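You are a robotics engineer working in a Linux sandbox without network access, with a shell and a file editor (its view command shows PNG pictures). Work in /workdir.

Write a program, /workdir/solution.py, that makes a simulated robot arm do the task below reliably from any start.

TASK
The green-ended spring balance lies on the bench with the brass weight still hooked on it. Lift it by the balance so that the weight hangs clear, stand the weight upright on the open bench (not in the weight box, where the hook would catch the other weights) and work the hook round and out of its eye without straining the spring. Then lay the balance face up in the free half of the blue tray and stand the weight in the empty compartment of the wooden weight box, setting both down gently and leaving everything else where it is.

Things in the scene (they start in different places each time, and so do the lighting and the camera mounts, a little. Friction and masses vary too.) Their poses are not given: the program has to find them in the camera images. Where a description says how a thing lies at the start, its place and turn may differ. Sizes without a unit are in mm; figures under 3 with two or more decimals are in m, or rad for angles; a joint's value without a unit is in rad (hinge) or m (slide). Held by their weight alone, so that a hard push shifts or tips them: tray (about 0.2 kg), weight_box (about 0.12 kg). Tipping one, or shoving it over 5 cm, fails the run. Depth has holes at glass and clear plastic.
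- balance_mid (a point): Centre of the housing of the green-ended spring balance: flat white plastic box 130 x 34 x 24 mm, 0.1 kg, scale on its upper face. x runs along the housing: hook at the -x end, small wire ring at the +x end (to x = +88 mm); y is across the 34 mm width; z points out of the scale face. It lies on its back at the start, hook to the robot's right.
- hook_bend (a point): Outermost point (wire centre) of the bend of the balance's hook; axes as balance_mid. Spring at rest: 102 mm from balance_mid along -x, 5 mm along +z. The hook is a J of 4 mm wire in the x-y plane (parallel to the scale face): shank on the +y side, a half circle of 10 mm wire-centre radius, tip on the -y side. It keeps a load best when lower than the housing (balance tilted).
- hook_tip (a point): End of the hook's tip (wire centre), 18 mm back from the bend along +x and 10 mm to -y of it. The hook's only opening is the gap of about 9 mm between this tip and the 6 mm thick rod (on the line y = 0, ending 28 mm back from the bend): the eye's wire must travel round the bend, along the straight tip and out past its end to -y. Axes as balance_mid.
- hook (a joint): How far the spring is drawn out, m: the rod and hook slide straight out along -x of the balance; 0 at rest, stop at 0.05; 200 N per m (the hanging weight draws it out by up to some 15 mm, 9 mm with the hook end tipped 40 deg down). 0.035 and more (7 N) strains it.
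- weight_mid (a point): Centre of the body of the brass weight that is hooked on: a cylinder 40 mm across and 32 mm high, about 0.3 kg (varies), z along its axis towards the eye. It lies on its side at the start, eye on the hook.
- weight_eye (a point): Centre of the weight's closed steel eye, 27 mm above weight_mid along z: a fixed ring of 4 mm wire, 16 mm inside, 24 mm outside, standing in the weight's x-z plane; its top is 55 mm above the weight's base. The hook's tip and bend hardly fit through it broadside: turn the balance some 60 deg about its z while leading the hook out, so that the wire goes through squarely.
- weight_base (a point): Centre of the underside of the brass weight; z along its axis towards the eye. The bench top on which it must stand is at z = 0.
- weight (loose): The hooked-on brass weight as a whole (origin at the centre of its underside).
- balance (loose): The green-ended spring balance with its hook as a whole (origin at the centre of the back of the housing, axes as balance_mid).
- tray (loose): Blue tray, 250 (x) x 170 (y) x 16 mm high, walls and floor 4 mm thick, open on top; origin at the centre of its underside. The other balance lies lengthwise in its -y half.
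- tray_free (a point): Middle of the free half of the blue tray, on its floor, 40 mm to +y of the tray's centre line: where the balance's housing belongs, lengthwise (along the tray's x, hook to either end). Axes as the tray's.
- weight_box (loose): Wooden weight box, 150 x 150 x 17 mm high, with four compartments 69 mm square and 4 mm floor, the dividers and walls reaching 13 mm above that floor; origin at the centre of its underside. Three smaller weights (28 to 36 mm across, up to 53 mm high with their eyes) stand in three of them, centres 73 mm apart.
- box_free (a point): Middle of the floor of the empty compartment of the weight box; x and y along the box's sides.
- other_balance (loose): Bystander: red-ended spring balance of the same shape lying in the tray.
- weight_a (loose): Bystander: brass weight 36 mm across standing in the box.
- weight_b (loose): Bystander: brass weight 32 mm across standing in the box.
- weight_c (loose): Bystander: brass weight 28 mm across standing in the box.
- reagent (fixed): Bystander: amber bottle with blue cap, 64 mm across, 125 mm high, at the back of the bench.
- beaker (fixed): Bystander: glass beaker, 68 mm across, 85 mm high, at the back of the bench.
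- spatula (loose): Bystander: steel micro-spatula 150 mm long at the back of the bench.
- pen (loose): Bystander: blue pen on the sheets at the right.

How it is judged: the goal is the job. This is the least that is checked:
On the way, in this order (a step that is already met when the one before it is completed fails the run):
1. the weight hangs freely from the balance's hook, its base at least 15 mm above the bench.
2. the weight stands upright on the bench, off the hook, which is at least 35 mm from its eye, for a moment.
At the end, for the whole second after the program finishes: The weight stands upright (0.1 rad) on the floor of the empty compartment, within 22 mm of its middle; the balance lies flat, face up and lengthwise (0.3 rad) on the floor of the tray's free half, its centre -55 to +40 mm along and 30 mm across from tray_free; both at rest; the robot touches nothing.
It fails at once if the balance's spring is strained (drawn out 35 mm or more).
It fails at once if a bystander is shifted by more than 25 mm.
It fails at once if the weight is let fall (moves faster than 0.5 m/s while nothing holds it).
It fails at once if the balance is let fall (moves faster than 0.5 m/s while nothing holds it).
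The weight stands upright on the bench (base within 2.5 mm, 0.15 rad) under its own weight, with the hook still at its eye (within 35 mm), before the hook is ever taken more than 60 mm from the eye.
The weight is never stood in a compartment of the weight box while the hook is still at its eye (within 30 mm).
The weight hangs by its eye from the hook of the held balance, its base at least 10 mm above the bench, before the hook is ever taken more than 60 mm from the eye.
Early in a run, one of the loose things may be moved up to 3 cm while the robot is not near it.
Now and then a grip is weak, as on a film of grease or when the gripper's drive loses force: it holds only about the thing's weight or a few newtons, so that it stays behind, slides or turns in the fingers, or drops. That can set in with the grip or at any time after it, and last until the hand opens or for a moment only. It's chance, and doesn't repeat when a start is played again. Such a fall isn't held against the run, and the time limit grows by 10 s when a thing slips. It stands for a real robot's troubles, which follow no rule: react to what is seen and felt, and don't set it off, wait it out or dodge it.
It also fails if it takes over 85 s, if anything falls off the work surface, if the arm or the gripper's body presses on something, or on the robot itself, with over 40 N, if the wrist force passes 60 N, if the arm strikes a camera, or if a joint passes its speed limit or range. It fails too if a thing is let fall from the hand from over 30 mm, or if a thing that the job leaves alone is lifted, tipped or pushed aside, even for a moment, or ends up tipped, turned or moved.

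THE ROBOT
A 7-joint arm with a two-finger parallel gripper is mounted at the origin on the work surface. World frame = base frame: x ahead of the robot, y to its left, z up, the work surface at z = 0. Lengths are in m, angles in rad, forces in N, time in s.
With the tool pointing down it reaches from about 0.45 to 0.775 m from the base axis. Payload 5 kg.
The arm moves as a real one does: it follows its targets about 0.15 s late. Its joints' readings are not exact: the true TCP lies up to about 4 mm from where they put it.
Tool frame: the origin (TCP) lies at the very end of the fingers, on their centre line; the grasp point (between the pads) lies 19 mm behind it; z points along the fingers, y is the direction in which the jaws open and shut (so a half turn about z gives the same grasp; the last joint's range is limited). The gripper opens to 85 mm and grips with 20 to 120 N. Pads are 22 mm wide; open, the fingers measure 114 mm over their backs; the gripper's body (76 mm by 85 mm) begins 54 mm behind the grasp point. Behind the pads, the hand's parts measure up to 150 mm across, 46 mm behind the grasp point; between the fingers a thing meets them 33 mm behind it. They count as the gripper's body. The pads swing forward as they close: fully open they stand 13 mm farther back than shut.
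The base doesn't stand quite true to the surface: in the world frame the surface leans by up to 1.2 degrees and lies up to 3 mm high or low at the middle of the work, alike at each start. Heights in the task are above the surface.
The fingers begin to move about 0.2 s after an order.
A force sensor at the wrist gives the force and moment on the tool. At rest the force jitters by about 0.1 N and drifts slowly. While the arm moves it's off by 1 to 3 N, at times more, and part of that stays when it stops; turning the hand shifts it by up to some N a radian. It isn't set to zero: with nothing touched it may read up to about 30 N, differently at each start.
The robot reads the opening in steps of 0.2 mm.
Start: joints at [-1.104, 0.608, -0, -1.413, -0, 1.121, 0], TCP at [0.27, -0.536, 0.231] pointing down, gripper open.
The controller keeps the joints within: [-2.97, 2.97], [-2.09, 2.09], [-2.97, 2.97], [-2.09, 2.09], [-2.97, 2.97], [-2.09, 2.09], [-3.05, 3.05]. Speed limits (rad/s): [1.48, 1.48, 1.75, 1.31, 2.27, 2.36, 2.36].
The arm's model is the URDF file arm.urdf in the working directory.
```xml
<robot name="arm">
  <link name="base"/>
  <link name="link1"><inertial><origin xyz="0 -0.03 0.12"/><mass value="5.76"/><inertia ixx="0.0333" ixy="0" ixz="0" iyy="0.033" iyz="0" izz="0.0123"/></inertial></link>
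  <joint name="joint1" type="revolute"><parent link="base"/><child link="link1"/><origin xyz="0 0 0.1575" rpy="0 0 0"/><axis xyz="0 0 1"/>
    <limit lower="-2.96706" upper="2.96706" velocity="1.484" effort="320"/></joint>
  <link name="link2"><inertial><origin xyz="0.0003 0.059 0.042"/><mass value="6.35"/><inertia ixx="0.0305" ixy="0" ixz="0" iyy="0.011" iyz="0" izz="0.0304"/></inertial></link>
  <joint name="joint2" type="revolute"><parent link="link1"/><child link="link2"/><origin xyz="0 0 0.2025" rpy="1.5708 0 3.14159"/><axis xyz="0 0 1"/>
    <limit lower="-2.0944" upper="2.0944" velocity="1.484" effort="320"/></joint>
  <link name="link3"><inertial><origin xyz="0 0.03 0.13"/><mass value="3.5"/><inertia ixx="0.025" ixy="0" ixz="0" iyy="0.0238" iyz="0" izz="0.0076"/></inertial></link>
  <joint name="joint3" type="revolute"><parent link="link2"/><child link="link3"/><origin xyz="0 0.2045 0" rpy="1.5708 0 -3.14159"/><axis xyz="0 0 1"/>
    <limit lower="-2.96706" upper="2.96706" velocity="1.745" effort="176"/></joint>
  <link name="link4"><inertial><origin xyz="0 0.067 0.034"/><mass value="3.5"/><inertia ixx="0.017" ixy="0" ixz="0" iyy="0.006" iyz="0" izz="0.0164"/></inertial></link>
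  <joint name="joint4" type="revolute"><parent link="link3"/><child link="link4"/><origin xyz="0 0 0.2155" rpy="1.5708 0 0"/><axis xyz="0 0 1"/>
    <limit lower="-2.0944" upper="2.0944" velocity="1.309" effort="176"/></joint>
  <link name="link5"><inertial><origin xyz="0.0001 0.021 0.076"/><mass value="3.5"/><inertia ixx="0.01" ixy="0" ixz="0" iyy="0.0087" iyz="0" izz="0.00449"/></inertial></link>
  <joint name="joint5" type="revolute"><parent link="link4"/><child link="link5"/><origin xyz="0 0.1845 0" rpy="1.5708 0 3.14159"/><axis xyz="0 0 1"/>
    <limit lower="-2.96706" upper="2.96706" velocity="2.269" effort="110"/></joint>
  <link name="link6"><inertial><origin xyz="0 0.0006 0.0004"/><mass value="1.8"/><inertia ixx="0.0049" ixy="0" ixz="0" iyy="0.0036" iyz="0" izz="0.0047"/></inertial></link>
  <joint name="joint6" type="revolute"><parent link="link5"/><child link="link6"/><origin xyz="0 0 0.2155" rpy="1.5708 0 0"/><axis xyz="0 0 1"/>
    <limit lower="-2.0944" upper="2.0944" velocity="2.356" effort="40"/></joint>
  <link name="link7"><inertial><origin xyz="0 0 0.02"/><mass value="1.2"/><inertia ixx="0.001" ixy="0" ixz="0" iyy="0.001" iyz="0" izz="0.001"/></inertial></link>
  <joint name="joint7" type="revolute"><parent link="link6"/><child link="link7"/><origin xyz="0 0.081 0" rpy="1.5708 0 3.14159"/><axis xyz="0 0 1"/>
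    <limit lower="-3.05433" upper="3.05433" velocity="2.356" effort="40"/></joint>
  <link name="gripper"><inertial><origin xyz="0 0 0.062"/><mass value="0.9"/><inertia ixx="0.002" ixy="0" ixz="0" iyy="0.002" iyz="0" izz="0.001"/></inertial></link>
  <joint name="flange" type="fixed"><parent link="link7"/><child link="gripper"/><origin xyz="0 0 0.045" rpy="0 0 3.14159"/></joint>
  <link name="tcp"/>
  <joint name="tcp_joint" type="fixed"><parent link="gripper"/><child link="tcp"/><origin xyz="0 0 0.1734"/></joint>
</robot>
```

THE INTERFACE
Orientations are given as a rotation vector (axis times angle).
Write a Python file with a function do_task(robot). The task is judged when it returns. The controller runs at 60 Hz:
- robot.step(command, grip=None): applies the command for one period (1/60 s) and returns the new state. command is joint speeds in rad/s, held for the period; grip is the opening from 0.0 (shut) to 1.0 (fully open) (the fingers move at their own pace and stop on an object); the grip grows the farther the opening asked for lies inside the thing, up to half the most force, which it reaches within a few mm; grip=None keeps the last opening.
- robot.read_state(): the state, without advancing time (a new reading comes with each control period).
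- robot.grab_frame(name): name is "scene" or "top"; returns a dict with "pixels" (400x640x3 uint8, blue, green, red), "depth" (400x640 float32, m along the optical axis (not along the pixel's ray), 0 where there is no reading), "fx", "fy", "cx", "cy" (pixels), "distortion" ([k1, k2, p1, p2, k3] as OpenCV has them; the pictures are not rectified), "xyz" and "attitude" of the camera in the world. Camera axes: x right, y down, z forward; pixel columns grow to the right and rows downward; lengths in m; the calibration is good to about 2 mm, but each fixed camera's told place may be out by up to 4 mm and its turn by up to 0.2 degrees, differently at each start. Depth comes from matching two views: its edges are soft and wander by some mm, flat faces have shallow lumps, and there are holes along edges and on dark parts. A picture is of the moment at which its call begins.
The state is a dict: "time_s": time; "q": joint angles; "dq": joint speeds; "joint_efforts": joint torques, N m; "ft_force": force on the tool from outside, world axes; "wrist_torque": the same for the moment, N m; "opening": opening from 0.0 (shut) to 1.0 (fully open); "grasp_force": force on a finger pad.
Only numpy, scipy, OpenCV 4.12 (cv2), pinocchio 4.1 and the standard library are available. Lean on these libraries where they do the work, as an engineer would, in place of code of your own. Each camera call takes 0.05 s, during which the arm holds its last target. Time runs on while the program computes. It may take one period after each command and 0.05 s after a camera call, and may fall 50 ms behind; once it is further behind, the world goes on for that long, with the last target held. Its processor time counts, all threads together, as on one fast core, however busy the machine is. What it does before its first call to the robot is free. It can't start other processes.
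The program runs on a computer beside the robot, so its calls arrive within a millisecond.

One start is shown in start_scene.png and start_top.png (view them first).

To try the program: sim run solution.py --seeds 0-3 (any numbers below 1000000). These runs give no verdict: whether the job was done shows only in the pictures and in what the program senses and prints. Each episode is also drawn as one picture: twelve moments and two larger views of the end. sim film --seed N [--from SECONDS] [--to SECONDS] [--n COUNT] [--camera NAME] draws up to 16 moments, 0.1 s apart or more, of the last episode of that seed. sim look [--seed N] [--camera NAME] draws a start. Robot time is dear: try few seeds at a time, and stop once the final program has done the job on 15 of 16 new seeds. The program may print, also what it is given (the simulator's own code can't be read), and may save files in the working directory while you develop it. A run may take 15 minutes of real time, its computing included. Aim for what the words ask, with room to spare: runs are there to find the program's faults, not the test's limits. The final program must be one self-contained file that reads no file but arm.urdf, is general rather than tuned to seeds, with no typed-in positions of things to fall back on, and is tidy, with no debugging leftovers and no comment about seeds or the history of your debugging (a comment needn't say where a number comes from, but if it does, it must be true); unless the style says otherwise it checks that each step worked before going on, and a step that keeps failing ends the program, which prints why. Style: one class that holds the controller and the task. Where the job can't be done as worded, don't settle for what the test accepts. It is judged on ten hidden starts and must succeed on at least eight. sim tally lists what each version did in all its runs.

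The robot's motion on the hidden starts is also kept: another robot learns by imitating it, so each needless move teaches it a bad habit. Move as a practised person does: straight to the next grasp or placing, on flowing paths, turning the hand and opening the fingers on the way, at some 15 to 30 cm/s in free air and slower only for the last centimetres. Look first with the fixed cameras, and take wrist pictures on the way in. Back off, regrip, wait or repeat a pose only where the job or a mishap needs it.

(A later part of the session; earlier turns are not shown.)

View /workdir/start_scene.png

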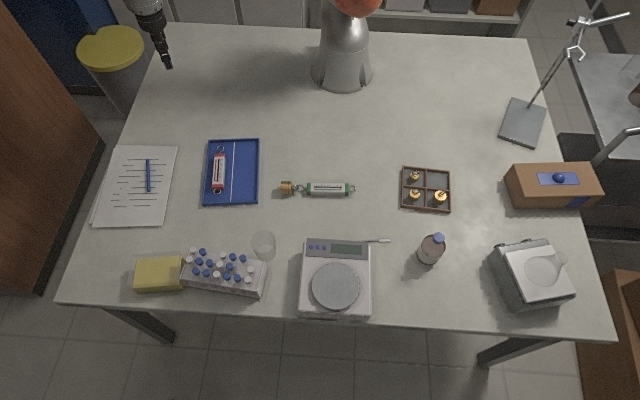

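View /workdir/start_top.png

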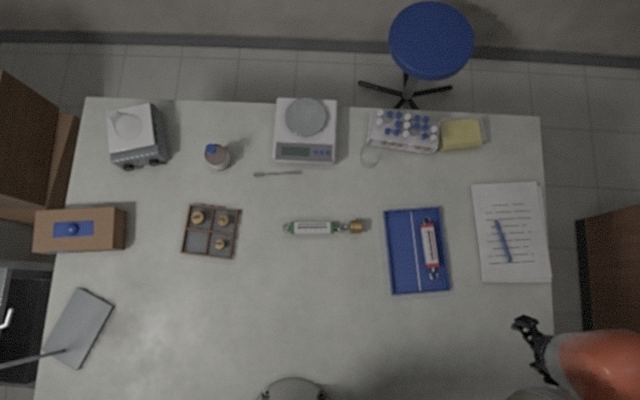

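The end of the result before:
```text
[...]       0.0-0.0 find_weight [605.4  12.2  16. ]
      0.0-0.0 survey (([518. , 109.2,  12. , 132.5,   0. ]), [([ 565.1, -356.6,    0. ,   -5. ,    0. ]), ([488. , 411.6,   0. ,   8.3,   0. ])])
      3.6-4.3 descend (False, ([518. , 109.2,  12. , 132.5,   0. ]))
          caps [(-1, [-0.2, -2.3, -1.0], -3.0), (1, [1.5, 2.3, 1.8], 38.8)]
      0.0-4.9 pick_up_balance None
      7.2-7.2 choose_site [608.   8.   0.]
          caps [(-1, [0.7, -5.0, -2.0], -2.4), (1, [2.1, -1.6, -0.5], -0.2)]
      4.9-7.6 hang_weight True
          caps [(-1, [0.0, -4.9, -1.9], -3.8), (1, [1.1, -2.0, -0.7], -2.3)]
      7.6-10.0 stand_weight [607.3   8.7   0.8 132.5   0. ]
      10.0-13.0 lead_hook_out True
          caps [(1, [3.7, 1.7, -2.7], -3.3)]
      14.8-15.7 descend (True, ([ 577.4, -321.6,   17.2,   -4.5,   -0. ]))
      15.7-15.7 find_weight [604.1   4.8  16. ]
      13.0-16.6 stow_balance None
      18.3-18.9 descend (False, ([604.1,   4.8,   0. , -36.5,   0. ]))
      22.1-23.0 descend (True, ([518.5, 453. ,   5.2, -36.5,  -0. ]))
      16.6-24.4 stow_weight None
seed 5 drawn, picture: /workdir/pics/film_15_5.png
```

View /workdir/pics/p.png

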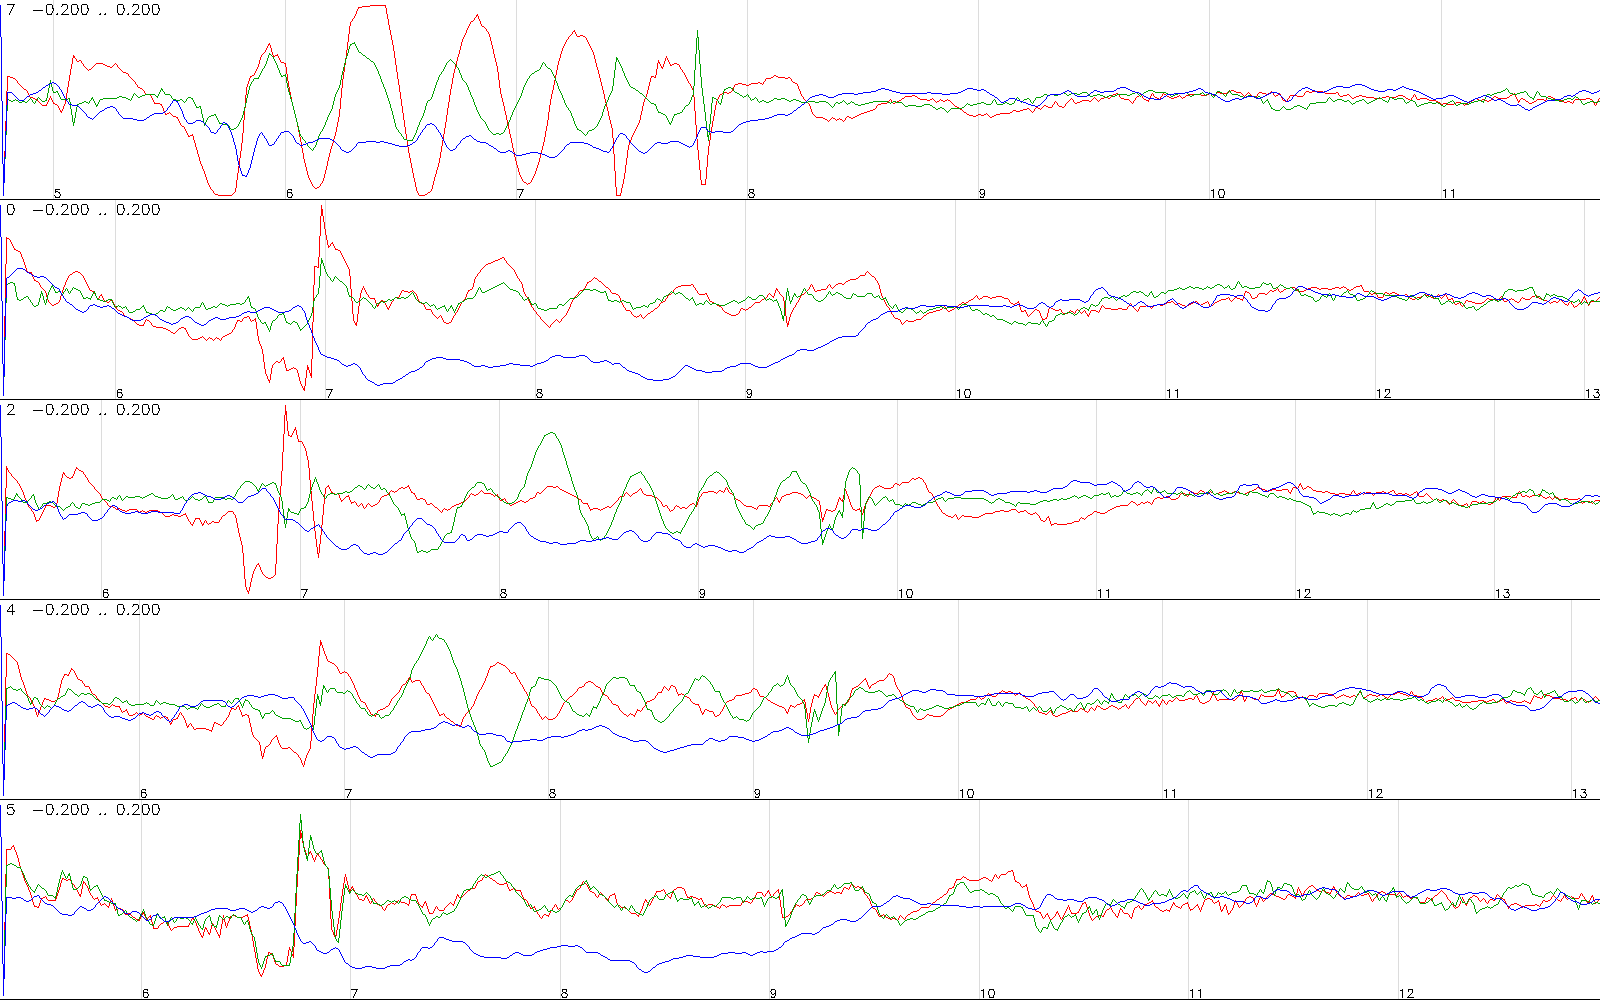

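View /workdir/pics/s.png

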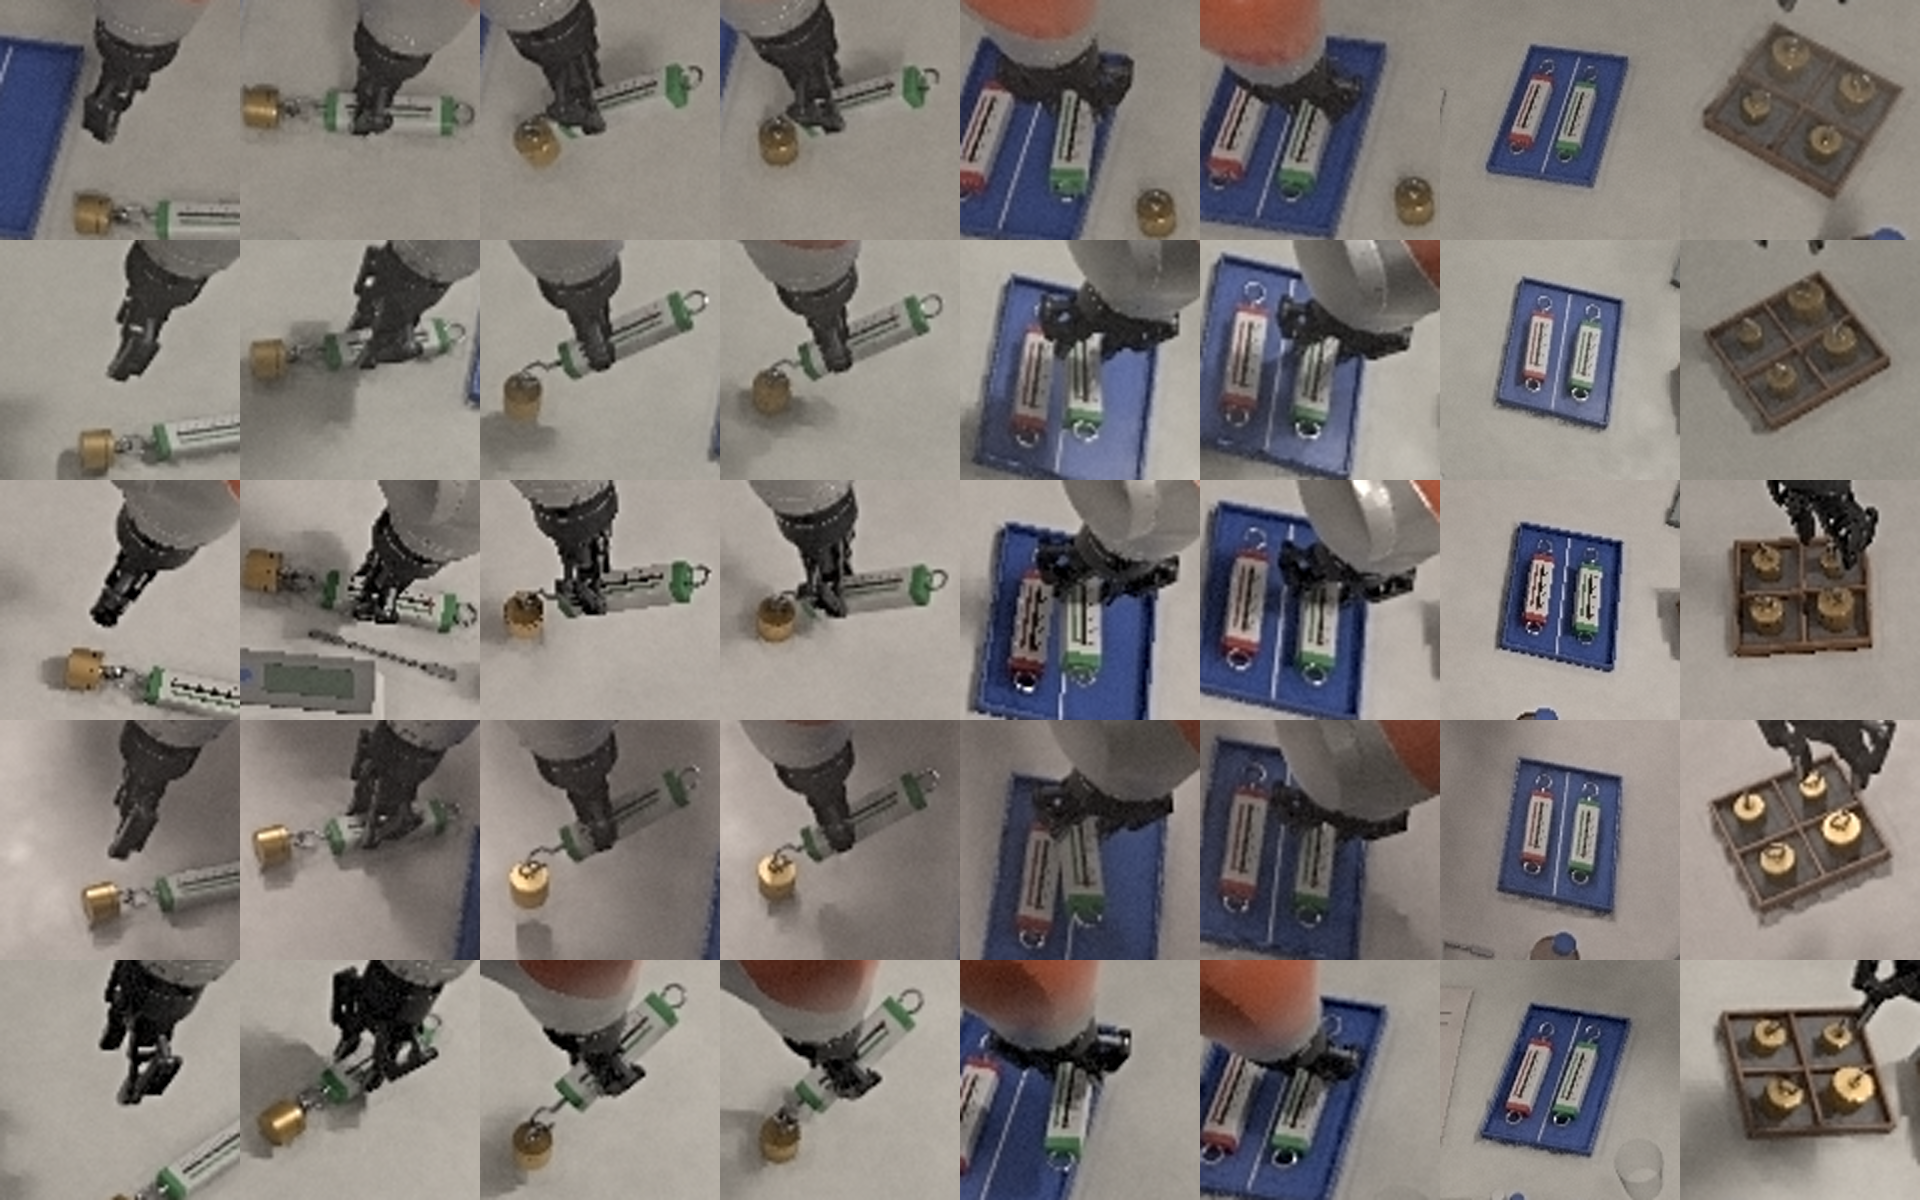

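```bash
cd /workdir; cat > t2.py <<'E'
import pickle,glob,numpy as np
from solution import *
np.set_printoptions(suppress=True,precision=1,linewidth=200)
class R:
    def read_state(s): return dict(q=np.array([-1.104, 0.608, -0, -1.413, -0, 1.121, 0]))
    def grab_frame(s,n): return s.fr[n]
rows=[]
W={0:(535.7,24.4),2:(530.5,-15.3),4:(494.5,8.4),5:(604.1,4.8),7:(544,-184)}
for k in W:
    r=R(); r.fr={n:f[0] for n,f in pickle.load(open(glob.glob('data/f%d_*.pkl'%k)[0],'rb')).items()}; c=BalanceTask(r); c.survey(); row=[]
    D=pickle.load(open('data/r%d.pkl'%k,'rb')); sh=D['shots']
    for tag in('lying','standing'):
        if tag=='standing': r.fr={n:f for n,t,q,f in sh[-2:]}; c.weight=np.r_[W[k],16]/1e3
        for v in c.views():
            w=c.see_weight(v,c.weight,.04)
            if w is None: row+= [np.zeros((200,400,3),'u1')]; continue
            P=c.cloud(v); d=np.linalg.norm(P[:,:2]-w[:2],axis=1)
            print(k,tag,[np.percentile(P[(d>=a)&(d<b),2]*1e3,[50,90]) for a,b in((0,.007),(.007,.014),(.014,.02))])
            st=np.arange(-.05,.05,.0005); g=np.dstack(np.meshgrid(st,st,indexing='ij'))+w[:2]
            v['h']=(v['origin'][2]+v['rays'][...,2]*v['depth']).astype('f4')
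            row+=[cv2.applyColorMap((c.map_of(v,'h',.03,g)/.055*255).clip(0,255).astype('u1'),2),(np.dstack([c.map_of(v,'light',.016,g)/4,c.map_of(v,'light',.016,g)/4,c.map_of(v,'brass',.016,g)*4])*255).clip(0,255).astype('u1')]
    rows.append(np.hstack(row))
    L=D['log']; v=np.abs(np.diff(L[:,1:8],axis=0))/np.diff(L[:,:1],axis=0)/JOINT_SPEED*.8; print('speed',v.max(0).round(2)*100,L[v.argmax(0),0],'q4',L[:,4].min().round(3))
cv2.imwrite('pics/o1.png',np.vstack(rows))
E
python3 t2.py | sed s/array//g
```

View /workdir/pics/o1.png

```text
0 lying [([38.1, 40.7]), ([35.8, 39.7]), ([26.1, 32.9])]
0 lying [([37.1, 39.4]), ([34.1, 38.1]), ([22., 32.])]
0 standing [([37.1, 43.2]), ([31.4, 36.4]), ([22.7, 28.7])]
0 standing [([34.3, 40.7]), ([33.2, 37.8]), ([20.5, 30.7])]
speed [46. 25.  0. 40. 41. 18. 67.] [ 2.5 23.8  3.3  1.   5.7 13.7 13.6] q4 -1.885
2 lying [([36.6, 41.1]), ([36.3, 41. ]), ([27.3, 35.8])]
2 lying [([35. , 37.1]), ([33.5, 37.4]), ([24. , 31.5])]
2 standing [([36.6, 37.5]), ([31.3, 37.4]), ([24.7, 30.8])]
2 standing [([31.7, 35.2]), ([32.7, 37.5]), ([19.4, 30.9])]
speed [38. 26.  0. 46. 29. 17. 47.] [ 2.2 24.   3.3  7.9  5.8 24.  11.3] q4 -1.802
4 lying [([38.6, 41.1]), ([35.1, 39.9]), ([22.5, 31.6])]
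4 lying [([39.9, 41.2]), ([36.7, 40.5]), ([27.7, 36.7])]
4 standing [([38.4, 40.6]), ([32.5, 35.9]), ([24.5, 29.8])]
4 standing [([36.9, 39.6]), ([32.9, 37.6]), ([18.9, 29.7])]
speed [54. 37.  0. 65. 55. 29. 78.] [ 2.7 14.1  3.2 14.1  5.6 13.8 13.7] q4 -2.047
5 lying [([38.7, 42.2]), ([36.7, 39. ]), ([25.9, 33.3])]
5 lying [([37.3, 39.6]), ([35.9, 38.9]), ([31.4, 36.8])]
5 standing [([36.8, 41.4]), ([31.9, 37.2]), ([23.2, 31.3])]
5 standing [([34.9, 37.4]), ([32.3, 36.3]), ([23. , 33.7])]
speed [45. 29.  0. 54. 48. 25. 50.] [ 2.4 14.6  3.2 14.6  5.4  5.9  5.4] q4 -1.909
7 lying [([36.3, 39.8]), ([35.3, 38.3]), ([25.1, 31.5])]
7 lying [([34.7, 37.6]), ([34.4, 37.4]), ([25. , 34.8])]
7 standing [([35.3, 40.6]), ([33.4, 37.8]), ([26.2, 32.8])]
7 standing [([31.8, 39.8]), ([32.8, 38.6]), ([19.5, 29.5])]
speed [40. 25.  0. 27. 39. 17. 43.] [ 2.1 21.5  2.6  0.9  5.   5.6  5. ] q4 -1.825
```

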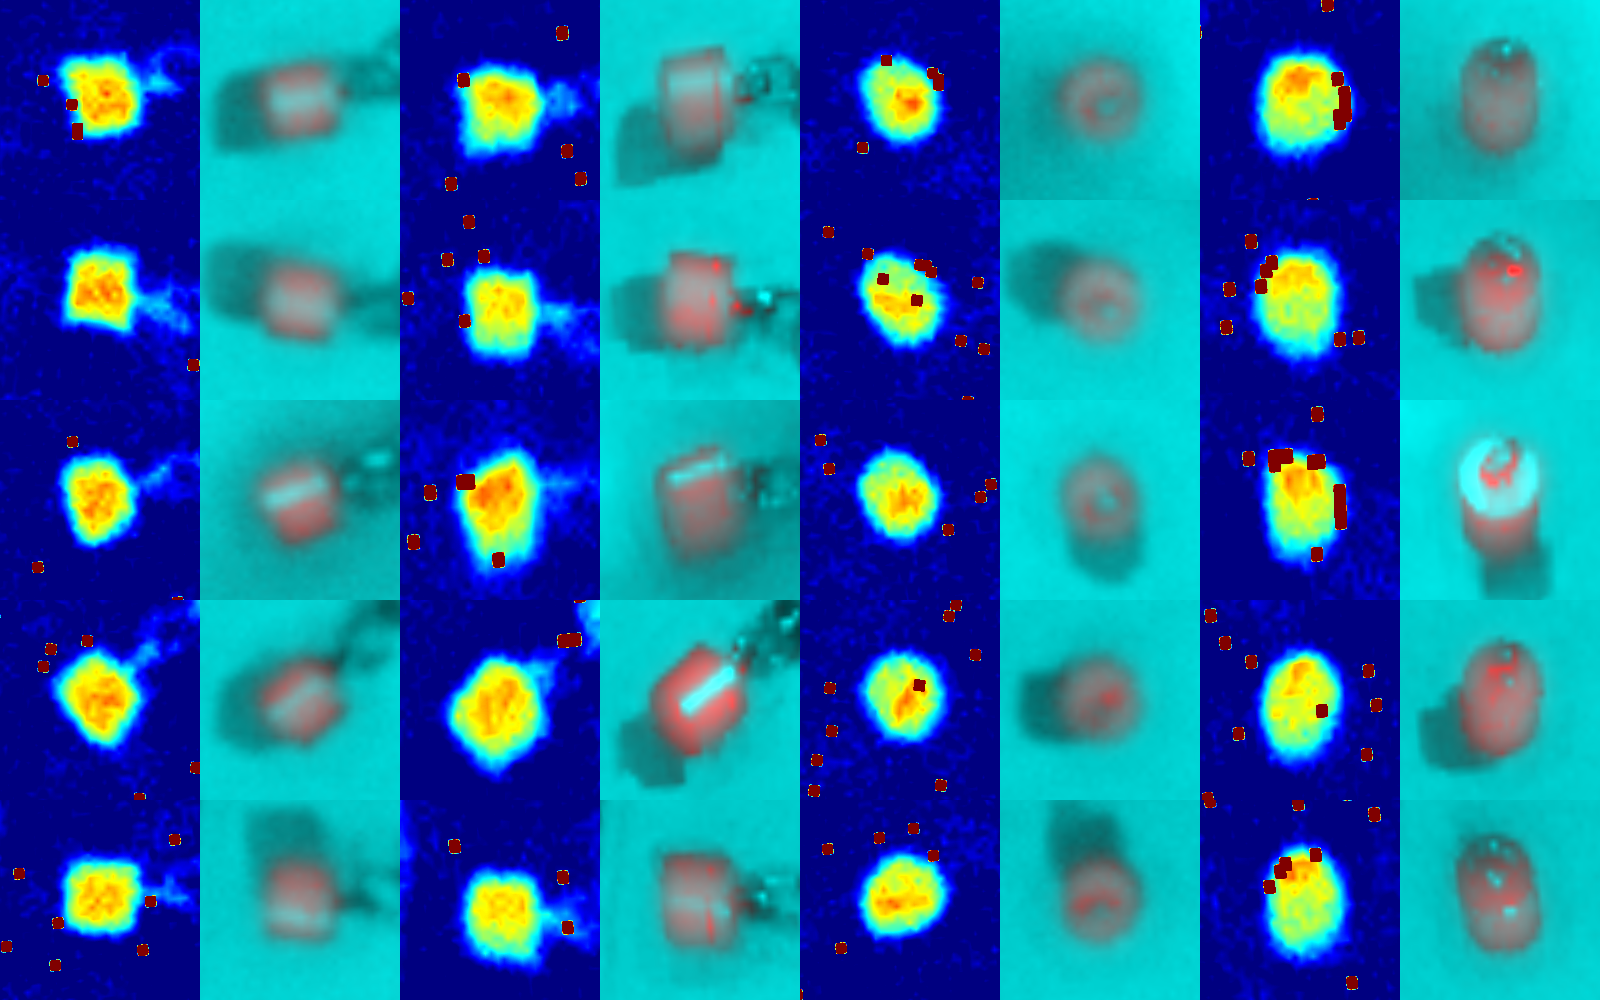

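```bash
cd /workdir; python3 - <<'E'
exec(open('ed.py').read())
rep('''TURN_RADIUS = 0.18 ''','''TURN_RADIUS = 0.2 ''')
rep('''CAP_X = 0.060
''','''BALANCE_WIDTH = 2 * HOUSING[1]
CAP_X = 0.060
''')
rep('''USUAL_LOAD = 3.0
''','''HOOK_LOW_IN_EYE = 0.039
USUAL_LOAD = 3.0
SWING_PERIOD = 0.42
''')
rep('''# The way out of the eye''','''# The way out of the eye''')
rep('''TIP_UP = [((12, 30, 16), 0.10), ((16, 43, 27), 0.09), ((2, 51, 30), 0.07), ((-16, 53, 30), 0.06), ((-31, 52, 30), 0.05)]''',
'''TIP_UP = [((12, 30, 16), 0.11), ((16, 43, 27), 0.10), ((2, 51, 30), 0.07), ((-16, 53, 30), 0.06),
          ((-31, 52, 30), 0.05)]''')
rep('25.5), 0.15), ((6.8, 8.2, 41.8, -60, 21), 0.13)','25.5), 0.18), ((6.8, 8.2, 41.8, -60, 21), 0.15)')
between('''        self.balance = self.weight = self.eye''','''    # ------------------------------------------------------------------ motion''','''        self.balance = self.weight = self.room = None
        self.containers = {}
        self.first_strength = {}
        self.held_width = None
        self.grip = None  # TCP in the held balance's axes, and the hand's lean to the balance
        self.hooked = True
        self.has_stood = self.balance_stowed = self.weight_stowed = False

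''')
rep('''        self.history.append(self.state)

''','''        self.history.append(self.state)
        if self.held_width and self.finger_gap() < self.held_width - 0.006:
            self.held_width = None
            raise RuntimeError("the load has left the fingers")

''')
between('''    def descend(''','''    # -------------------------------------------------------------- perception''','''    def descend(self, pose, legs, force):
        """Go down in legs of (height above the pose, speed); stop and return True on a touch."""
        def touched():
            return self.lift_force(1) - self.lift_force(12, skip=8) > force

        met = any(self.move(raised(pose, height), speed, touched) for height, speed in legs)
        if met or self.hold(0.35, touched):
            self.halt()
            return True
        return False

    def set_down(self, rest, doubt):
        """Lower the load until it touches, which may be up to `doubt` above its pose of rest."""
        self.move(raised(rest, doubt + 0.010), 0.11)
        legs = [(doubt + 0.003, 0.04), (0.003, 0.02), (-0.003, 0.008), (-0.003 - 2 * doubt, 0.015)]
        return self.descend(rest, legs, force=4.0)

    def finger_gap(self):
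        return self.state["opening"] * FULL_OPENING

    def set_fingers(self, opening):
        steps = max(1, round(abs(opening - self.opening) / FINGER_SPEED / DT))
        for self.opening in np.linspace(self.opening, opening, steps + 1)[1:]:
            self.step(self.plan[-1])

    def close_on(self, name, width):
        self.set_fingers(width - 0.009)
        if not self.hold(0.6, lambda: self.state["grasp_force"] > 35) or abs(self.finger_gap() - width) > 0.005:
            raise RuntimeError(f"the fingers have no firm hold of the {name}")
        self.held_width = width

    def release(self, clear_height):
        """Open the fingers a little and draw them straight up."""
        self.held_width = self.grip = None
        self.opening = self.finger_gap()
        if self.opening < 0.05:
            self.set_fingers(self.opening + 0.012)
            self.hold(0.2)
        self.steer()
        hand = self.carried_pose()
        self.move(raised(hand, 0.02), 0.10)
        self.move(raised(hand, max(clear_height - hand[2], 0.03)), 0.22)

''')
rep('''FULL_OPENING = 0.085
''','''FULL_OPENING = 0.085
FINGER_SPEED = 0.07
''')
rep('''def outline(''','''def raised(pose, height):
    return pose + np.r_[height * UP, 0.0, 0.0]


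def outline(''')
rep('''self.cameras[name] = dict(matrix=matrix,''','''self.cameras[name] = dict(name=name, matrix=matrix,''')
rep('''light=total, red''','''red''')
rep('''            if strength < 0.15:
                continue
''','''            if strength < max(0.15, 0.65 * self.first_strength.setdefault((view["name"], name), strength)):
                continue
''')
rep('''        """Update the pose of tray or box; its axes are turned so that the free part lies towards +y."""''',
'''        """Update the pose of tray or box from the views that show enough of it."""''')
rep('''    def turn_to_free_part(self, view, name, pose):
''','''    def turn_to_free_part(self, view, name, pose):
        """Of a container's symmetric poses, the one with its free part towards +y (the box's: +x +y)."""
''')
rep('''        pose = fit_on_plan(pose)
        points = self.cloud(view)
''','''        pose = fit_on_plan(pose)
        if flat:
            return pose
        points = self.cloud(view)
''')
rep('def see_balance(self, view, hook_towards):','def see_balance(self, view, hook_towards, flat):')
rep('self.see_balance(view, hook_towards) for','self.see_balance(view, hook_towards, flat=first) for')
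rep('''        self.balance = np.mean([pose for pose in poses if pose is not None], axis=0)
''','''        seen = np.array([pose for pose in poses if pose is not None])
        seen[:, 3] = seen[0, 3] + wrap(seen[:, 3] - seen[0, 3])
        self.balance = seen.mean(axis=0)
''')
between('''        box = self.containers["box"]
        in_box''','''        smooth = cv2.blur''','''        brass[self.map_of(view, "red", near[2], grid) > 0.55 * brass] = 0
        box = self.containers["box"]
        in_box = (grid - box[:2]) @ attitude(box[3])[:2, :2]
        brass[(abs(in_box) < 0.085).all(axis=2) & (in_box < 0.003).any(axis=2)] = 0
''')
between('''    def find_weight(''','''    def map_obstacles''','''    def find_weight(self, views, radius):
        """Update the weight's place if it is seen within a radius of its last one."""
        near = np.r_[self.weight[:2], WEIGHT_MID]
        seen = [point for point in (self.see_weight(view, near, radius) for view in views) if point is not None]
        if seen:
            self.weight = np.mean(seen, axis=0)
        return bool(seen)

    def weight_lie(self, views):
        """Bearing of the eye if it sticks out beside the weight on the bench; None if that stands."""
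        points = np.vstack([self.cloud(view) for view in views])
        points = points[(abs(points - self.weight) < 0.036).all(axis=1)]
        offsets = points[:, :2] - self.weight[:2]
        beside = (abs(np.linalg.norm(offsets, axis=1) - 0.032) < 0.004) & (self.clearance(points, "tray", "box") > 0.008)
        bearings = np.arange(-np.pi, np.pi, 0.05)
        shares = abs(wrap(np.arctan2(offsets[beside, 1], offsets[beside, 0]) - bearings[:, None])) < 0.2
        heights = shares @ points[beside, 2] / (shares.sum(axis=1) + 1)
        return bearings[heights.argmax()] if heights.max() > 0.006 else None

''')
rep('''        self.find_weight(views, 0.05)
        self.map_obstacles(views[0])
''','''        if not self.find_weight(views, 0.05):
            raise RuntimeError("no weight is to be seen at the hook")
        self.map_obstacles(views[0])

    def take_stock(self):
        """Look at everything again with the hand empty, and note what is left to do."""
        views = self.views()
        self.find_container(views, "tray")
        self.find_container(views, "box")
        self.find_balance(views)
        if not (self.find_weight(views, 0.04) or self.find_weight(views, 0.25)):
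            raise RuntimeError("the weight is not to be seen")
        tray, box = self.containers["tray"], self.containers["box"]
        self.hooked &= np.linalg.norm((place(self.balance, HOOK_BEND) - self.weight)[:2]) < 0.05
        if not (self.hooked or self.has_stood):
            raise RuntimeError("the weight came off the hook before it was stood on the bench")
        offset = (self.balance[:3] - place(tray, [0, TRAY_SPOT, FLOOR + HOUSING[2]])) @ attitude(tray[3])
        self.balance_stowed = ((abs(offset) < [0.025, 0.018, 0.006]).all() and abs(self.balance[4]) < 0.06
                               and abs(wrap(self.balance[3] - tray[3], np.pi)) < 0.2)
        offset = (self.weight - place(box, COMPARTMENT)) @ attitude(box[3])
        self.weight_stowed = (abs(offset[:2]) < 0.014).all()
''')
between('''    def caps_in_hand(''','''    # -------------------------------------------------------------------- task''','''    def cap_in_hand(self, view, pose, end, reach):
        """The green patch (ray, position) nearest to one end of the held balance, or None."""
        expected = place(pose, [end * CAP_X, 0, 0])
        near = [cap for cap in self.green_caps(view) if np.linalg.norm(cap[1] - expected) < reach]
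        return min(near, key=lambda cap: np.linalg.norm(cap[1] - expected), default=None)

    def align_cameras_to_hand(self, view):
        """The jaws have centred the balance, which shows the cameras' error across it."""
        self.steer_balance()
        pose = self.measured_pose()
        cap = self.cap_in_hand(view, pose, -1, 0.02)
        if cap is not None:
            across = heading(pose[3] + np.pi / 2)
            shift = across * (self.cap_offset(view, pose, -1, cap[0]) @ across) / (1 - (cap[0] @ across) ** 2)
            for camera in self.cameras.values():
                camera["origin"] += shift

    def balance_has_slipped(self, view):
        """Check the balance's seat in the fingers; if that has changed, take over the new one."""
        self.steer_balance()
        pose = self.measured_pose()
        tcp, lean = self.grip
        end = 1
        cap = self.cap_in_hand(view, pose, end, 0.095 - 0.5 * tcp[0] - 0.03)
        if cap is None:
            end = -1
            cap = self.cap_in_hand(view, pose, end, 0.04)
        if cap is None:
            return True
        ray, point = cap
        pads = place(pose, tcp * [1, 0, 0])

        def shifted(change):
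            angles = pose[3], pose[4] + change[2]
            return np.r_[pads + attitude(*angles) @ [change[0] - tcp[0], 0, change[1]], angles]

        def misfit(change):
            trial = shifted(change)
            depth_error = (place(trial, [end * CAP_X, 0, 0.008]) - point) @ ray
            return np.r_[self.cap_offset(view, trial, end, ray) / 0.002, depth_error / 0.005, change / [0.01, 0.003, 0.5]]

        seat = shifted(least_squares(misfit, np.zeros(3), method="lm", xtol=1e-3).x)
        if np.linalg.norm(place(seat, [end * CAP_X, 0, 0]) - place(pose, [end * CAP_X, 0, 0])) < 0.010:
            return False
        self.grip = (place(pose, tcp) - seat[:3]) @ attitude(*seat[3:]), lean + seat[4] - pose[4]
        self.steer_balance()
        return True

''')
between('''    def pick_up_balance(''','''    def choose_site''','''    def pick_up_balance(self, seat):
        """Grip the housing with the TCP at `seat`, looking once more on the way in."""
        self.steer(seat, BALANCE_LEAN)
        self.opening = 0.062 if self.clearance(self.balance, "tray", "box") > 0.03 else 0.050
        self.move(raised(self.balance, 0.085), TRAVEL_SPEED)
        seen = self.see_balance(self.view("scene"), -heading(self.balance[3]), flat=True)
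        if seen is not None and self.balance[2] == HOUSING[2] and 0.005 < np.linalg.norm((seen - self.balance)[:2]) < 0.06:
            self.balance[[0, 1, 3]] = seen[[0, 1, 3]]
        self.move(raised(self.balance, 0.035), 0.18)
        self.move(raised(self.balance, 0.012), 0.10)
        if self.descend(self.balance, [(0.004, 0.05), (0.0, 0.02)], force=6.0):
            self.move(raised(self.carried_pose(), 0.003), 0.04)
        short = self.carried_pose()[2] - self.balance[2]
        if short > 0.010:
            raise RuntimeError("the fingers met something on the way to the balance")
        self.close_on("balance", BALANCE_WIDTH)
        self.grip = seat + short * UP, BALANCE_LEAN

    def put_balance_back(self):
        """Lay a badly held balance on the bench, its hook left in the eye or well away from it."""
        self.steer_balance(HOOK_BEND)
        pose = self.carried_pose()
        flat_height = HOUSING[2] + HOOK_BEND[2]
        if self.hooked:
            pose[2] = np.clip(pose[2], flat_height, HOOK_LOW_IN_EYE)
            self.move(pose, 0.05)
        else:
            pose[:3] += 0.04 * heading(pose[3])
            self.move(pose, 0.10)
            pose[2] = flat_height
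        lean = self.grip[1]
        pose[4] = np.clip((flat_height - pose[2]) / (HOUSING[0] - HOOK_BEND[0]), lean - 0.6, lean + 0.6)
        underside = place(pose, np.array([[-1, 0, -1], [1, 0, -1]]) * HOUSING - HOOK_BEND)
        self.set_down(raised(pose, max(0.0, -underside[:, 2].min())), doubt=0.012)

''')
between('''    def hang_weight(''','''    def stand_weight''','''    def raise_weight(self):
        """Tip the hook down and take the weight off the bench."""
        view = self.view("scene")
        self.align_cameras_to_hand(view)
        self.find_container([view], "tray")
        self.find_container([view], "box")
        self.steer_balance(HOOK_BEND)
        start = self.carried_pose()
        self.weight = start[:3] - 0.015 * heading(start[3])
        self.find_weight([view], 0.04)
        pull = (start[:3] - self.weight) * [1, 1, 0]
        if np.linalg.norm(pull) > 0.018:
            pull /= np.linalg.norm(pull)
            for (back, height, tilt), speed in TIP_UP:
                self.move(level(start[:3] + pull * back / 1000, height / 1000, start[3], np.radians(tilt)), speed)
        else:
            self.move(level(self.weight, WIRE_AT_EYE_TOP, start[3], HANG_TILT), 0.10)
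        over = self.carried_pose()
        self.move(level(over, 0.062, start[3], HANG_TILT), 0.04)
        self.move(level(over, HANG_HEIGHT, start[3], HANG_TILT), 0.10)

    def carry_weight(self):
        """Bring the hanging weight over a free spot, at half speed for half a swing at either end."""
        self.steer_balance(HOOK_BEND)
        start, yaw = self.carried_pose(), self.balance[3]
        goal = level(self.choose_site(start, yaw) + 0.018 * heading(yaw), HANG_HEIGHT, yaw, HANG_TILT)
        length = max(np.linalg.norm((goal - start)[:3]), TURN_RADIUS * np.linalg.norm((goal - start)[3:]), 1e-4)
        speed = min(0.18, length / SWING_PERIOD)
        easing = (goal - start) * speed * SWING_PERIOD / 4 / length
        self.move(start + easing, speed / 2)
        self.move(goal - easing, speed)
        self.move(goal, speed / 2)
        self.hold(0.2)
        view = self.view("scene")
        if self.balance_has_slipped(view):
            raise RuntimeError("the balance slipped in the fingers")
        hanging = place(self.measured_pose(), HOOK_BEND - [0.007, 0, 0]) - (WIRE_AT_EYE_TOP - WEIGHT_MID) * UP
        if self.see_weight(view, hanging, 0.015) is None:
            raise RuntimeError("the weight does not hang from the hook")

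''')
between('''    def lead_hook_out(''','''def do_task''','''    def lead_hook_out(self, base):
        """Turn the hook out of the eye and raise it. False if the weight comes up with it."""
        self.steer_balance(HOOK_CENTRE)
        unloaded = -np.inf
        for waypoint, speed in LEAD_OUT:
            yaw, tilt = np.radians(waypoint[3:])
            pose = np.r_[place(base, np.array(waypoint[:3]) / 1000), base[3] + yaw, tilt]
            self.move(pose, speed)
        unloaded = self.lift_force(24)
        self.move(level(pose, 0.078, *pose[3:]), 0.10)
        onward = self.containers["tray"][:2] - pose[:2]
        self.move(level(pose[:2] + 0.035 * onward / np.linalg.norm(onward), 0.095, *pose[3:]), 0.12)
        return self.lift_force(6) - unloaded > -1.4

    def free_weight(self):
        """Hang the weight, stand it on the bench and lead the hook out of its eye."""
        if self.grip is None:
            self.pick_up_balance(BALANCE_GRIP)
            self.raise_weight()
        self.carry_weight()
        self.hooked = not self.lead_hook_out(self.stand_weight())
        if self.balance_has_slipped(self.view("scene")):
            raise RuntimeError("the balance slipped in the fingers")
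        if self.hooked:
            print("The hook is still in the eye.")

    def stow_balance(self):
        if self.grip is None:
            self.pick_up_balance(BALANCE_GRIP * [0, 0, 1])
            self.move(level(self.carried_pose(), 0.07, self.balance[3]), 0.12)
        self.steer_balance()
        now, tray = self.carried_pose(), self.containers["tray"]
        yaw = tray[3] + np.pi * round((now[3] / 2 - tray[3]) / np.pi)
        spot = place(tray, [0, TRAY_SPOT, 0]) + 0.008 * heading(yaw)
        rest = level(spot, FLOOR + HOUSING[2], yaw)
        self.move(raised(rest, 0.055), TRAVEL_SPEED)
        self.move(raised(rest, 0.035), 0.10)
        slipped = self.balance_has_slipped(self.view("scene"))
        if slipped:
            rest[4] = np.clip(0.0, self.grip[1] - 0.6, self.grip[1] + 0.6)
            rest[2] += abs(HOOK_BEND[0] * np.sin(rest[4]))
        landed = self.set_down(rest, doubt=0.015 if slipped else 0.004)
        self.balance = self.carried_pose()
        if not landed:
            print("The balance was not felt to land.")
        views = self.views()
        self.find_container(views, "box")
        self.find_weight(views, 0.04)
        self.release(0.075)
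        self.balance_stowed = True

    def stow_weight(self):
        box = self.containers["box"]
        spot = place(box, COMPARTMENT)
        self.steer(WEIGHT_GRIP * UP)
        hand_yaw = self.carried_pose()[3]

        def awkwardness(yaw):
            knuckles = spot + np.outer([-0.06, 0.06], heading(yaw + np.pi / 2))
            return abs(yaw - hand_yaw) + 50 * max(0.03 - self.clearance(knuckles).min(), 0)

        # With the jaws along a diagonal of the box the fingers stay farthest from the other weights.
        yaw = min(wrap(box[3] + np.array([1, 3]) * np.pi / 4, np.pi), key=awkwardness)
        in_open = self.clearance(self.weight, "tray", "box") > 0.0
        start, rest = level(self.weight, 0.0 if in_open else FLOOR, yaw), level(spot, FLOOR, yaw)
        self.opening = 0.064 if in_open else 0.054
        self.move(raised(start, 0.070), TRAVEL_SPEED)
        self.move(raised(start, 0.015), 0.13)
        self.descend(start, [(0.004, 0.06), (0.0, 0.03)], force=6.0)
        self.close_on("weight", WEIGHT_WIDTH)

        others = place(box, COMPARTMENT * [[-1, 1, 0], [1, -1, 0], [-1, -1, 0]])
        way = np.linspace(start, rest, 50)
        height = 0.035 if np.linalg.norm(way[:, None, :2] - others[:, :2], axis=2).min() > 0.064 else 0.068
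        self.move(raised(start, 0.025), 0.12)
        self.move(level(way[10], height, yaw), 0.22)
        self.move(level(rest, height, yaw), TRAVEL_SPEED)
        if not self.set_down(rest, doubt=0.010):
            print("The weight was not felt to land.")
        self.weight = spot
        self.release(0.12)
        self.hold(0.3)
        self.take_stock()

    def recover(self):
        """Put down whatever is held, draw the hand back out of the cameras' way and look again."""
        if self.grip is not None:
            if self.held_width:
                try:
                    self.put_balance_back()
                except RuntimeError as mishap:
                    print(f"Mishap: {mishap}.")
            self.steer_balance()
            self.balance = self.measured_pose()
            if self.hooked:
                self.weight = place(self.balance, HOOK_BEND)
        elif self.balance_stowed:
            self.weight = self.measured_pose()[:3]
        self.release(0.08)
        hand = self.carried_pose()
        radius = np.hypot(*hand[:2])
        self.move(level(hand[:2] * max(radius - 0.08, INNER_REACH) / radius, 0.19, hand[3]), TRAVEL_SPEED)
        self.hold(0.35)
        self.take_stock()

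    def run(self):
        self.survey()
        tries = Counter()
        while self.hooked or not (self.balance_stowed and self.weight_stowed):
            job = self.free_weight if self.hooked else self.stow_weight if self.balance_stowed else self.stow_balance
            tries[job] += 1
            if tries[job] > ATTEMPTS:
                raise RuntimeError(f"{job.__name__} failed {ATTEMPTS} times")
            try:
                job()
            except RuntimeError as mishap:
                print(f"Mishap: {mishap}.")
                self.recover()
        print("Done: the balance lies in the tray and the weight stands in the box.")


''')
rep('from collections import deque','from collections import Counter, deque')
rep('        unloaded = -np.inf\n','')
save()
E
python3 - <<'E'
s=open('devtail.py').read()
s=s[:s.index('def _ci')]
s=s.replace('hang_weight','raise_weight carry_weight take_stock put_balance_back')
s=s.replace("        if n=='find_weight'","        if n=='take_stock': x=(s.balance*_S,s.weight*1e3,(s.weight-place(s.containers['box'],COMPARTMENT))*1e3)\n        if n=='find_weight'")
s+='''
def _ci(s,v,pose,e,reach):
    c=BalanceTask.cap_in_hand(s,v,pose,e,reach)
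    print('      cap',e,c and ((s.cap_offset(v,pose,e,c[0])@attitude(*pose[3:])*1e3).round(1).tolist(),round((place(pose,[e*CAP_X,0,.008])-c[1])@c[0]*1e3,1).item())); return c
Dev.cap_in_hand=_ci
QUIET=('find_container','balance_has_slipped','choose_site','raise_weight','carry_weight','pick_up_balance','stow_balance','stow_weight')
'''
open('devtail.py','w').write(s)
E
sed -i "s/hang_weight/raise_weight/" vs.py; sed -i 's/"light"/"brass"/g' t2.py
bash dev.sh 1 3 6 8 9 10; python3 vs.py 1 3 6 8 9 10
```

```text
seed 1: ran (24.93 s, 0.27 s of it while the program computed)
  peaks (forces smoothed over 0.04 s; joint_speed as a share of its limit): {'wrist_N': 16.03, 'joint_speed': 0.46}
      0.0-0.0 find_weight [ 601.7 -158.9   16. ]
      0.0-0.0 survey (([605. , -30.9,  12. ,  89.5,   0. ]), [([ 419.5, -298. ,    0. ,   10.1,    0. ]), ([622.6, 259.2,   0. ,  73.9,   0. ])])
      3.3-4.0 descend (False, ([605. , -30.9,  12. ,  89.5,   0. ]))
          cap -1 ([-1.2, -0.3, -0.1], -2.7)
      4.7-4.7 find_weight [ 600.2 -158.5   16. ]
          cap 1 ([3.5, 0.7, -1.1], -2.3)
          cap 1 ([2.2, 1.3, -0.1], -1.7)
      7.8-10.1 stand_weight [ 536.  -109.2    1.9   89.5    0. ]
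      10.1-12.9 lead_hook_out True
          cap 1 ([1.9, -1.1, -2.7], -4.3)
          cap 1 ([4.8, -4.9, -4.0], -2.4)
      14.3-15.3 descend (True, ([ 421. , -260.3,   16.6,   10.7,   -0. ]))
      15.3-15.3 find_weight [ 537.1 -108.9   16. ]
      17.4-18.1 descend (False, ([ 537.1, -108.9,    0. ,   29.1,    0. ]))
      20.9-22.2 descend (True, ([597.5, 304.6,   4.5,  29.1,  -0. ]))
      23.4-23.4 find_weight [596.1 306.3  16. ]
      23.4-23.4 take_stock (([ 417.7, -258.2,   15.5,   10.4,    0. ]), ([596.1, 306.3,  16. ]), ([ 0.6,  0.8, 16. ]))
    Done: the balance lies in the tray and the weight stands in the box.
seed 1 drawn, picture: /workdir/pics/film_16_1.png
seed 3: ran (24.68 s, 0.22 s of it while the program computed)
  peaks (forces smoothed over 0.04 s; joint_speed as a share of its limit): {'wrist_N': 14.75, 'joint_speed': 0.49}
      0.0-0.0 find_weight [ 580.4 -147.8   16. ]
      0.0-0.0 survey (([617.6, -23.6,  12. ,  73.2,   0. ]), [([ 447. , -287.3,    0. ,    1.9,    0. ]), ([498.9, 352.6,   0. ,  28.8,   0. ])])
      3.3-4.0 descend (False, ([617.6, -23.6,  12. ,  73.2,   0. ]))
          cap -1 ([-0.5, -0.1, 0.1], -1.7)
      4.7-4.7 find_weight [ 579.6 -146.8   16. ]
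          cap 1 ([0.8, 2.7, 1.6], -1.3)
          cap 1 ([-0.0, 2.4, 2.0], -3.6)
      7.8-10.4 stand_weight [ 526.3 -125.4   -3.    73.2    0. ]
      10.4-13.3 lead_hook_out True
          cap 1 ([-1.8, 3.3, 2.8], -2.6)
          cap 1 ([-0.5, 1.1, 0.2], -3.9)
      14.5-15.1 descend (True, ([ 454.4, -250.3,   21.5,    2. ,   -0. ]))
      15.1-15.1 find_weight [ 526.  -128.4   16. ]
      16.9-17.6 descend (False, ([ 526. , -128.4,    0. ,  -16.5,    0. ]))
      20.8-22.0 descend (True, ([513.8, 401.8,   6.4, -16.5,  -0. ]))
      23.2-23.2 find_weight [515.3 398.1  16. ]
      23.2-23.2 take_stock (([ 455.8, -254.1,   15.9,    2. ,    0. ]), ([515.3, 398.1,  16. ]), ([ 1.4, -4.2, 16. ]))
    Done: the balance lies in the tray and the weight stands in the box.
seed 3 drawn, picture: /workdir/pics/film_17_3.png
seed 6: ran (25.09 s, 0.23 s of it while the program computed)
  peaks (forces smoothed over 0.04 s; joint_speed as a share of its limit): {'wrist_N': 13.75, 'joint_speed': 0.71}
      0.0-0.0 find_weight [599.  -50.6  16. ]
      0.0-0.0 survey (([553.9,  70.9,  12. , 111.7,   0. ]), [([458. , 272.5,   0. ,  -2.6,   0. ]), ([ 463.2, -388.7,    0. ,   59.4,    0. ])])
      3.5-4.2 descend (False, ([553.9,  70.9,  12. , 111.7,   0. ]))
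          cap -1 ([-1.4, -0.4, -0.6], -1.3)
      4.8-4.8 find_weight [597.4 -49.6  16. ]
          cap 1 ([2.2, -1.3, -1.1], -0.7)
          cap 1 ([1.9, -2.2, -1.6], 1.2)
      7.9-10.2 stand_weight [584.3 -57.   -0.4 111.7   0. ]
      10.2-13.1 lead_hook_out True
          cap 1 ([4.8, 3.4, -1.6], 4.6)
          cap 1 ([3.9, 5.9, -0.7], 4.3)
      14.6-15.6 descend (True, ([468.1, 308.2,  17.6,  -2.8,  -0. ]))
      15.6-15.6 find_weight [582.  -56.5  16. ]
      18.3-18.9 descend (False, ([582. , -56.5,   0. ,  14.5,   0. ]))
      21.0-22.4 descend (True, ([ 450.8, -338.3,    4.5,   14.5,   -0. ]))
      23.6-23.6 find_weight [ 446.6 -340.6   16. ]
      23.6-23.6 take_stock (([470.2, 305.2,  16.9,  -4.2,   0. ]), ([ 446.6, -340.6,   16. ]), ([-2.6, -1. , 16. ]))
    Done: the balance lies in the tray and the weight stands in the box.
seed 6 drawn, picture: /workdir/pics/film_18_6.png
seed 8: ran (45.38 s, 0.25 s of it while the program computed)
  peaks (forces smoothed over 0.04 s; joint_speed as a share of its limit): {'wrist_N': 12.45, 'joint_speed': 0.53}
      0.0-0.0 find_weight [537.2 -53.1  16. ]
      0.0-0.0 survey (([515.1,  74.6,  12. , 100. ,   0. ]), [([532.5, 261. ,   0. ,   6.7,   0. ]), ([ 451.6, -376.7,    0. ,   67. ,    0. ])])
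      3.4-4.2 descend (False, ([515.1,  74.6,  12. , 100. ,   0. ]))
          cap -1 ([-0.6, -0.6, -0.5], -0.8)
      4.8-4.8 find_weight [536.7 -53.2  16. ]
          cap 1 ([1.0, 4.8, 3.4], -10.4)
      7.0-7.9 carry_weight !! the balance slipped in the fingers
    Mishap: the balance slipped in the fingers.
      10.0-10.9 descend (True, ([533.7, -43.3,  45.6, 100. ,  -7.5]))
      7.9-10.9 put_balance_back None
      12.4-12.4 find_weight [535.  -41.3  16. ]
      12.4-12.4 take_stock (([516.3,  59.8,  18.3,  93.4,   0. ]), ([535. , -41.3,  16. ]), ([100.5, 286.9,  16. ]))
      13.6-14.3 descend (False, ([516.3,  59.8,  18.3,  93.4,   0. ]))
          cap -1 ([-1.3, -2.3, -1.7], 2.4)
      14.9-14.9 find_weight [540.2 -41.1  16. ]
          cap 1 ([1.1, 6.2, 4.6], -0.6)
      16.6-17.4 carry_weight !! the balance slipped in the fingers
    Mishap: the balance slipped in the fingers.
      19.5-21.6 descend (True, ([543.3, -27.2,  33.9,  93.4,  -7.6]))
      17.4-21.6 put_balance_back None
      23.1-23.1 find_weight [551.8 -25.1  16. ]
      23.1-23.1 take_stock (([537.9,  75.1,  17.8,  93.8,   0. ]), ([551.8, -25.1,  16. ]), ([115.5, 302. ,  16. ]))
      24.3-25.0 descend (False, ([537.9,  75.1,  17.8,  93.8,   0. ]))
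          cap -1 ([-1.4, 0.3, 0.1], 5.6)
      25.6-25.6 find_weight [551.6 -25.5  16. ]
          cap 1 ([5.0, 10.9, 6.8], 1.8)
      27.3-28.1 carry_weight !! the balance slipped in the fingers
    Mishap: the balance slipped in the fingers.
      30.2-32.1 descend (True, ([551.5, -16.4,  35.5,  93.8,  -7.6]))
      28.1-32.1 put_balance_back None
      33.7-33.7 find_weight [558.1 -12.3  16. ]
      33.7-33.7 take_stock (([546.6,  87.5,  18.8,  95.7,  -5. ]), ([558.1, -12.3,  16. ]), ([121.7, 315.2,  16. ]))
      34.8-35.5 descend (False, ([546.6,  87.5,  18.8,  95.7,  -5. ]))
          cap -1 ([-1.1, 1.7, 0.9], -0.2)
      36.2-36.2 find_weight [555.3 -12.   16. ]
          cap 1 None
          cap -1 None
      38.0-38.8 carry_weight !! the balance slipped in the fingers
    Mishap: the balance slipped in the fingers.
      41.0-42.3 descend (True, ([550.2,   9.9,  40.7,  95.7,  -7.5]))
      38.8-42.3 put_balance_back None
      43.9-43.9 find_weight [553.8  10.1  16. ]
      43.9-43.9 take_stock (([538.3, 109.3,  20.5,  99.3,  -6. ]), ([553.8,  10.1,  16. ]), ([119.7, 337.6,  16. ]))
    Stopped: free_weight failed 4 times
seed 8 drawn, picture: /workdir/pics/film_19_8.png
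seed 9: ran (26.12 s, 0.23 s of it while the program computed)
  peaks (forces smoothed over 0.04 s; joint_speed as a share of its limit): {'wrist_N': 14.85, 'joint_speed': 0.73}
      0.0-0.0 find_weight [564.8  24.9  16. ]
      0.0-0.0 survey (([467.7, 112.9,  12. , 137.4,   0. ]), [([ 617.6, -308.8,    0. ,    6.4,    0. ]), ([578.5, 362.3,   0. , 165.2,   0. ])])
      3.5-4.2 descend (False, ([467.7, 112.9,  12. , 137.4,   0. ]))
          cap -1 ([-0.1, 0.6, 0.1], -2.2)
      4.9-4.9 find_weight [564.6  23.9  16. ]
          cap 1 ([1.4, -1.3, -0.4], -0.3)
          cap 1 ([0.9, -0.6, -0.1], 1.4)
      8.0-10.1 stand_weight [566.3  25.4   1.5 137.4   0. ]
      10.1-13.0 lead_hook_out True
          cap 1 ([3.1, 1.5, -0.0], 1.1)
          cap 1 ([4.0, -1.7, -2.4], -0.1)
      14.7-15.6 descend (True, ([ 620.9, -273.4,   17.5,    6.2,   -0. ]))
      15.6-15.6 find_weight [566.8  24.6  16. ]
      18.0-18.6 descend (False, ([566.8,  24.6,   0. ,  30.3,   0. ]))
      20.7-22.0 descend (True, ([532.8, 336. ,   4.9,  30.3,  -0. ]))
      23.2-23.2 take_stock !! the balance is not to be seen
      16.5-23.2 stow_weight !! the balance is not to be seen
    Mishap: the balance is not to be seen.
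      24.6-24.6 take_stock !! the balance is not to be seen
    Stopped: the balance is not to be seen
seed 9 drawn, picture: /workdir/pics/film_20_9.png
seed 10: ran (1.6 s)
  peaks (forces smoothed over 0.04 s; joint_speed as a share of its limit): {'wrist_N': 0.03, 'joint_speed': 0.0}
      0.0-0.0 survey !! the balance is not to be seen
    Stopped: the balance is not to be seen
Traceback (most recent call last):
  File "/workdir/vs.py", line 8, in <module>
    a=mk['raise_weight'][0]+.4; b=mk.get('lead_hook_out',(0,a+8))[1]; L=L[(L[:,0]>a)&(L[:,0]<b)]
      ~~^^^^^^^^^^^^^^^^
KeyError: 'raise_weight'
```

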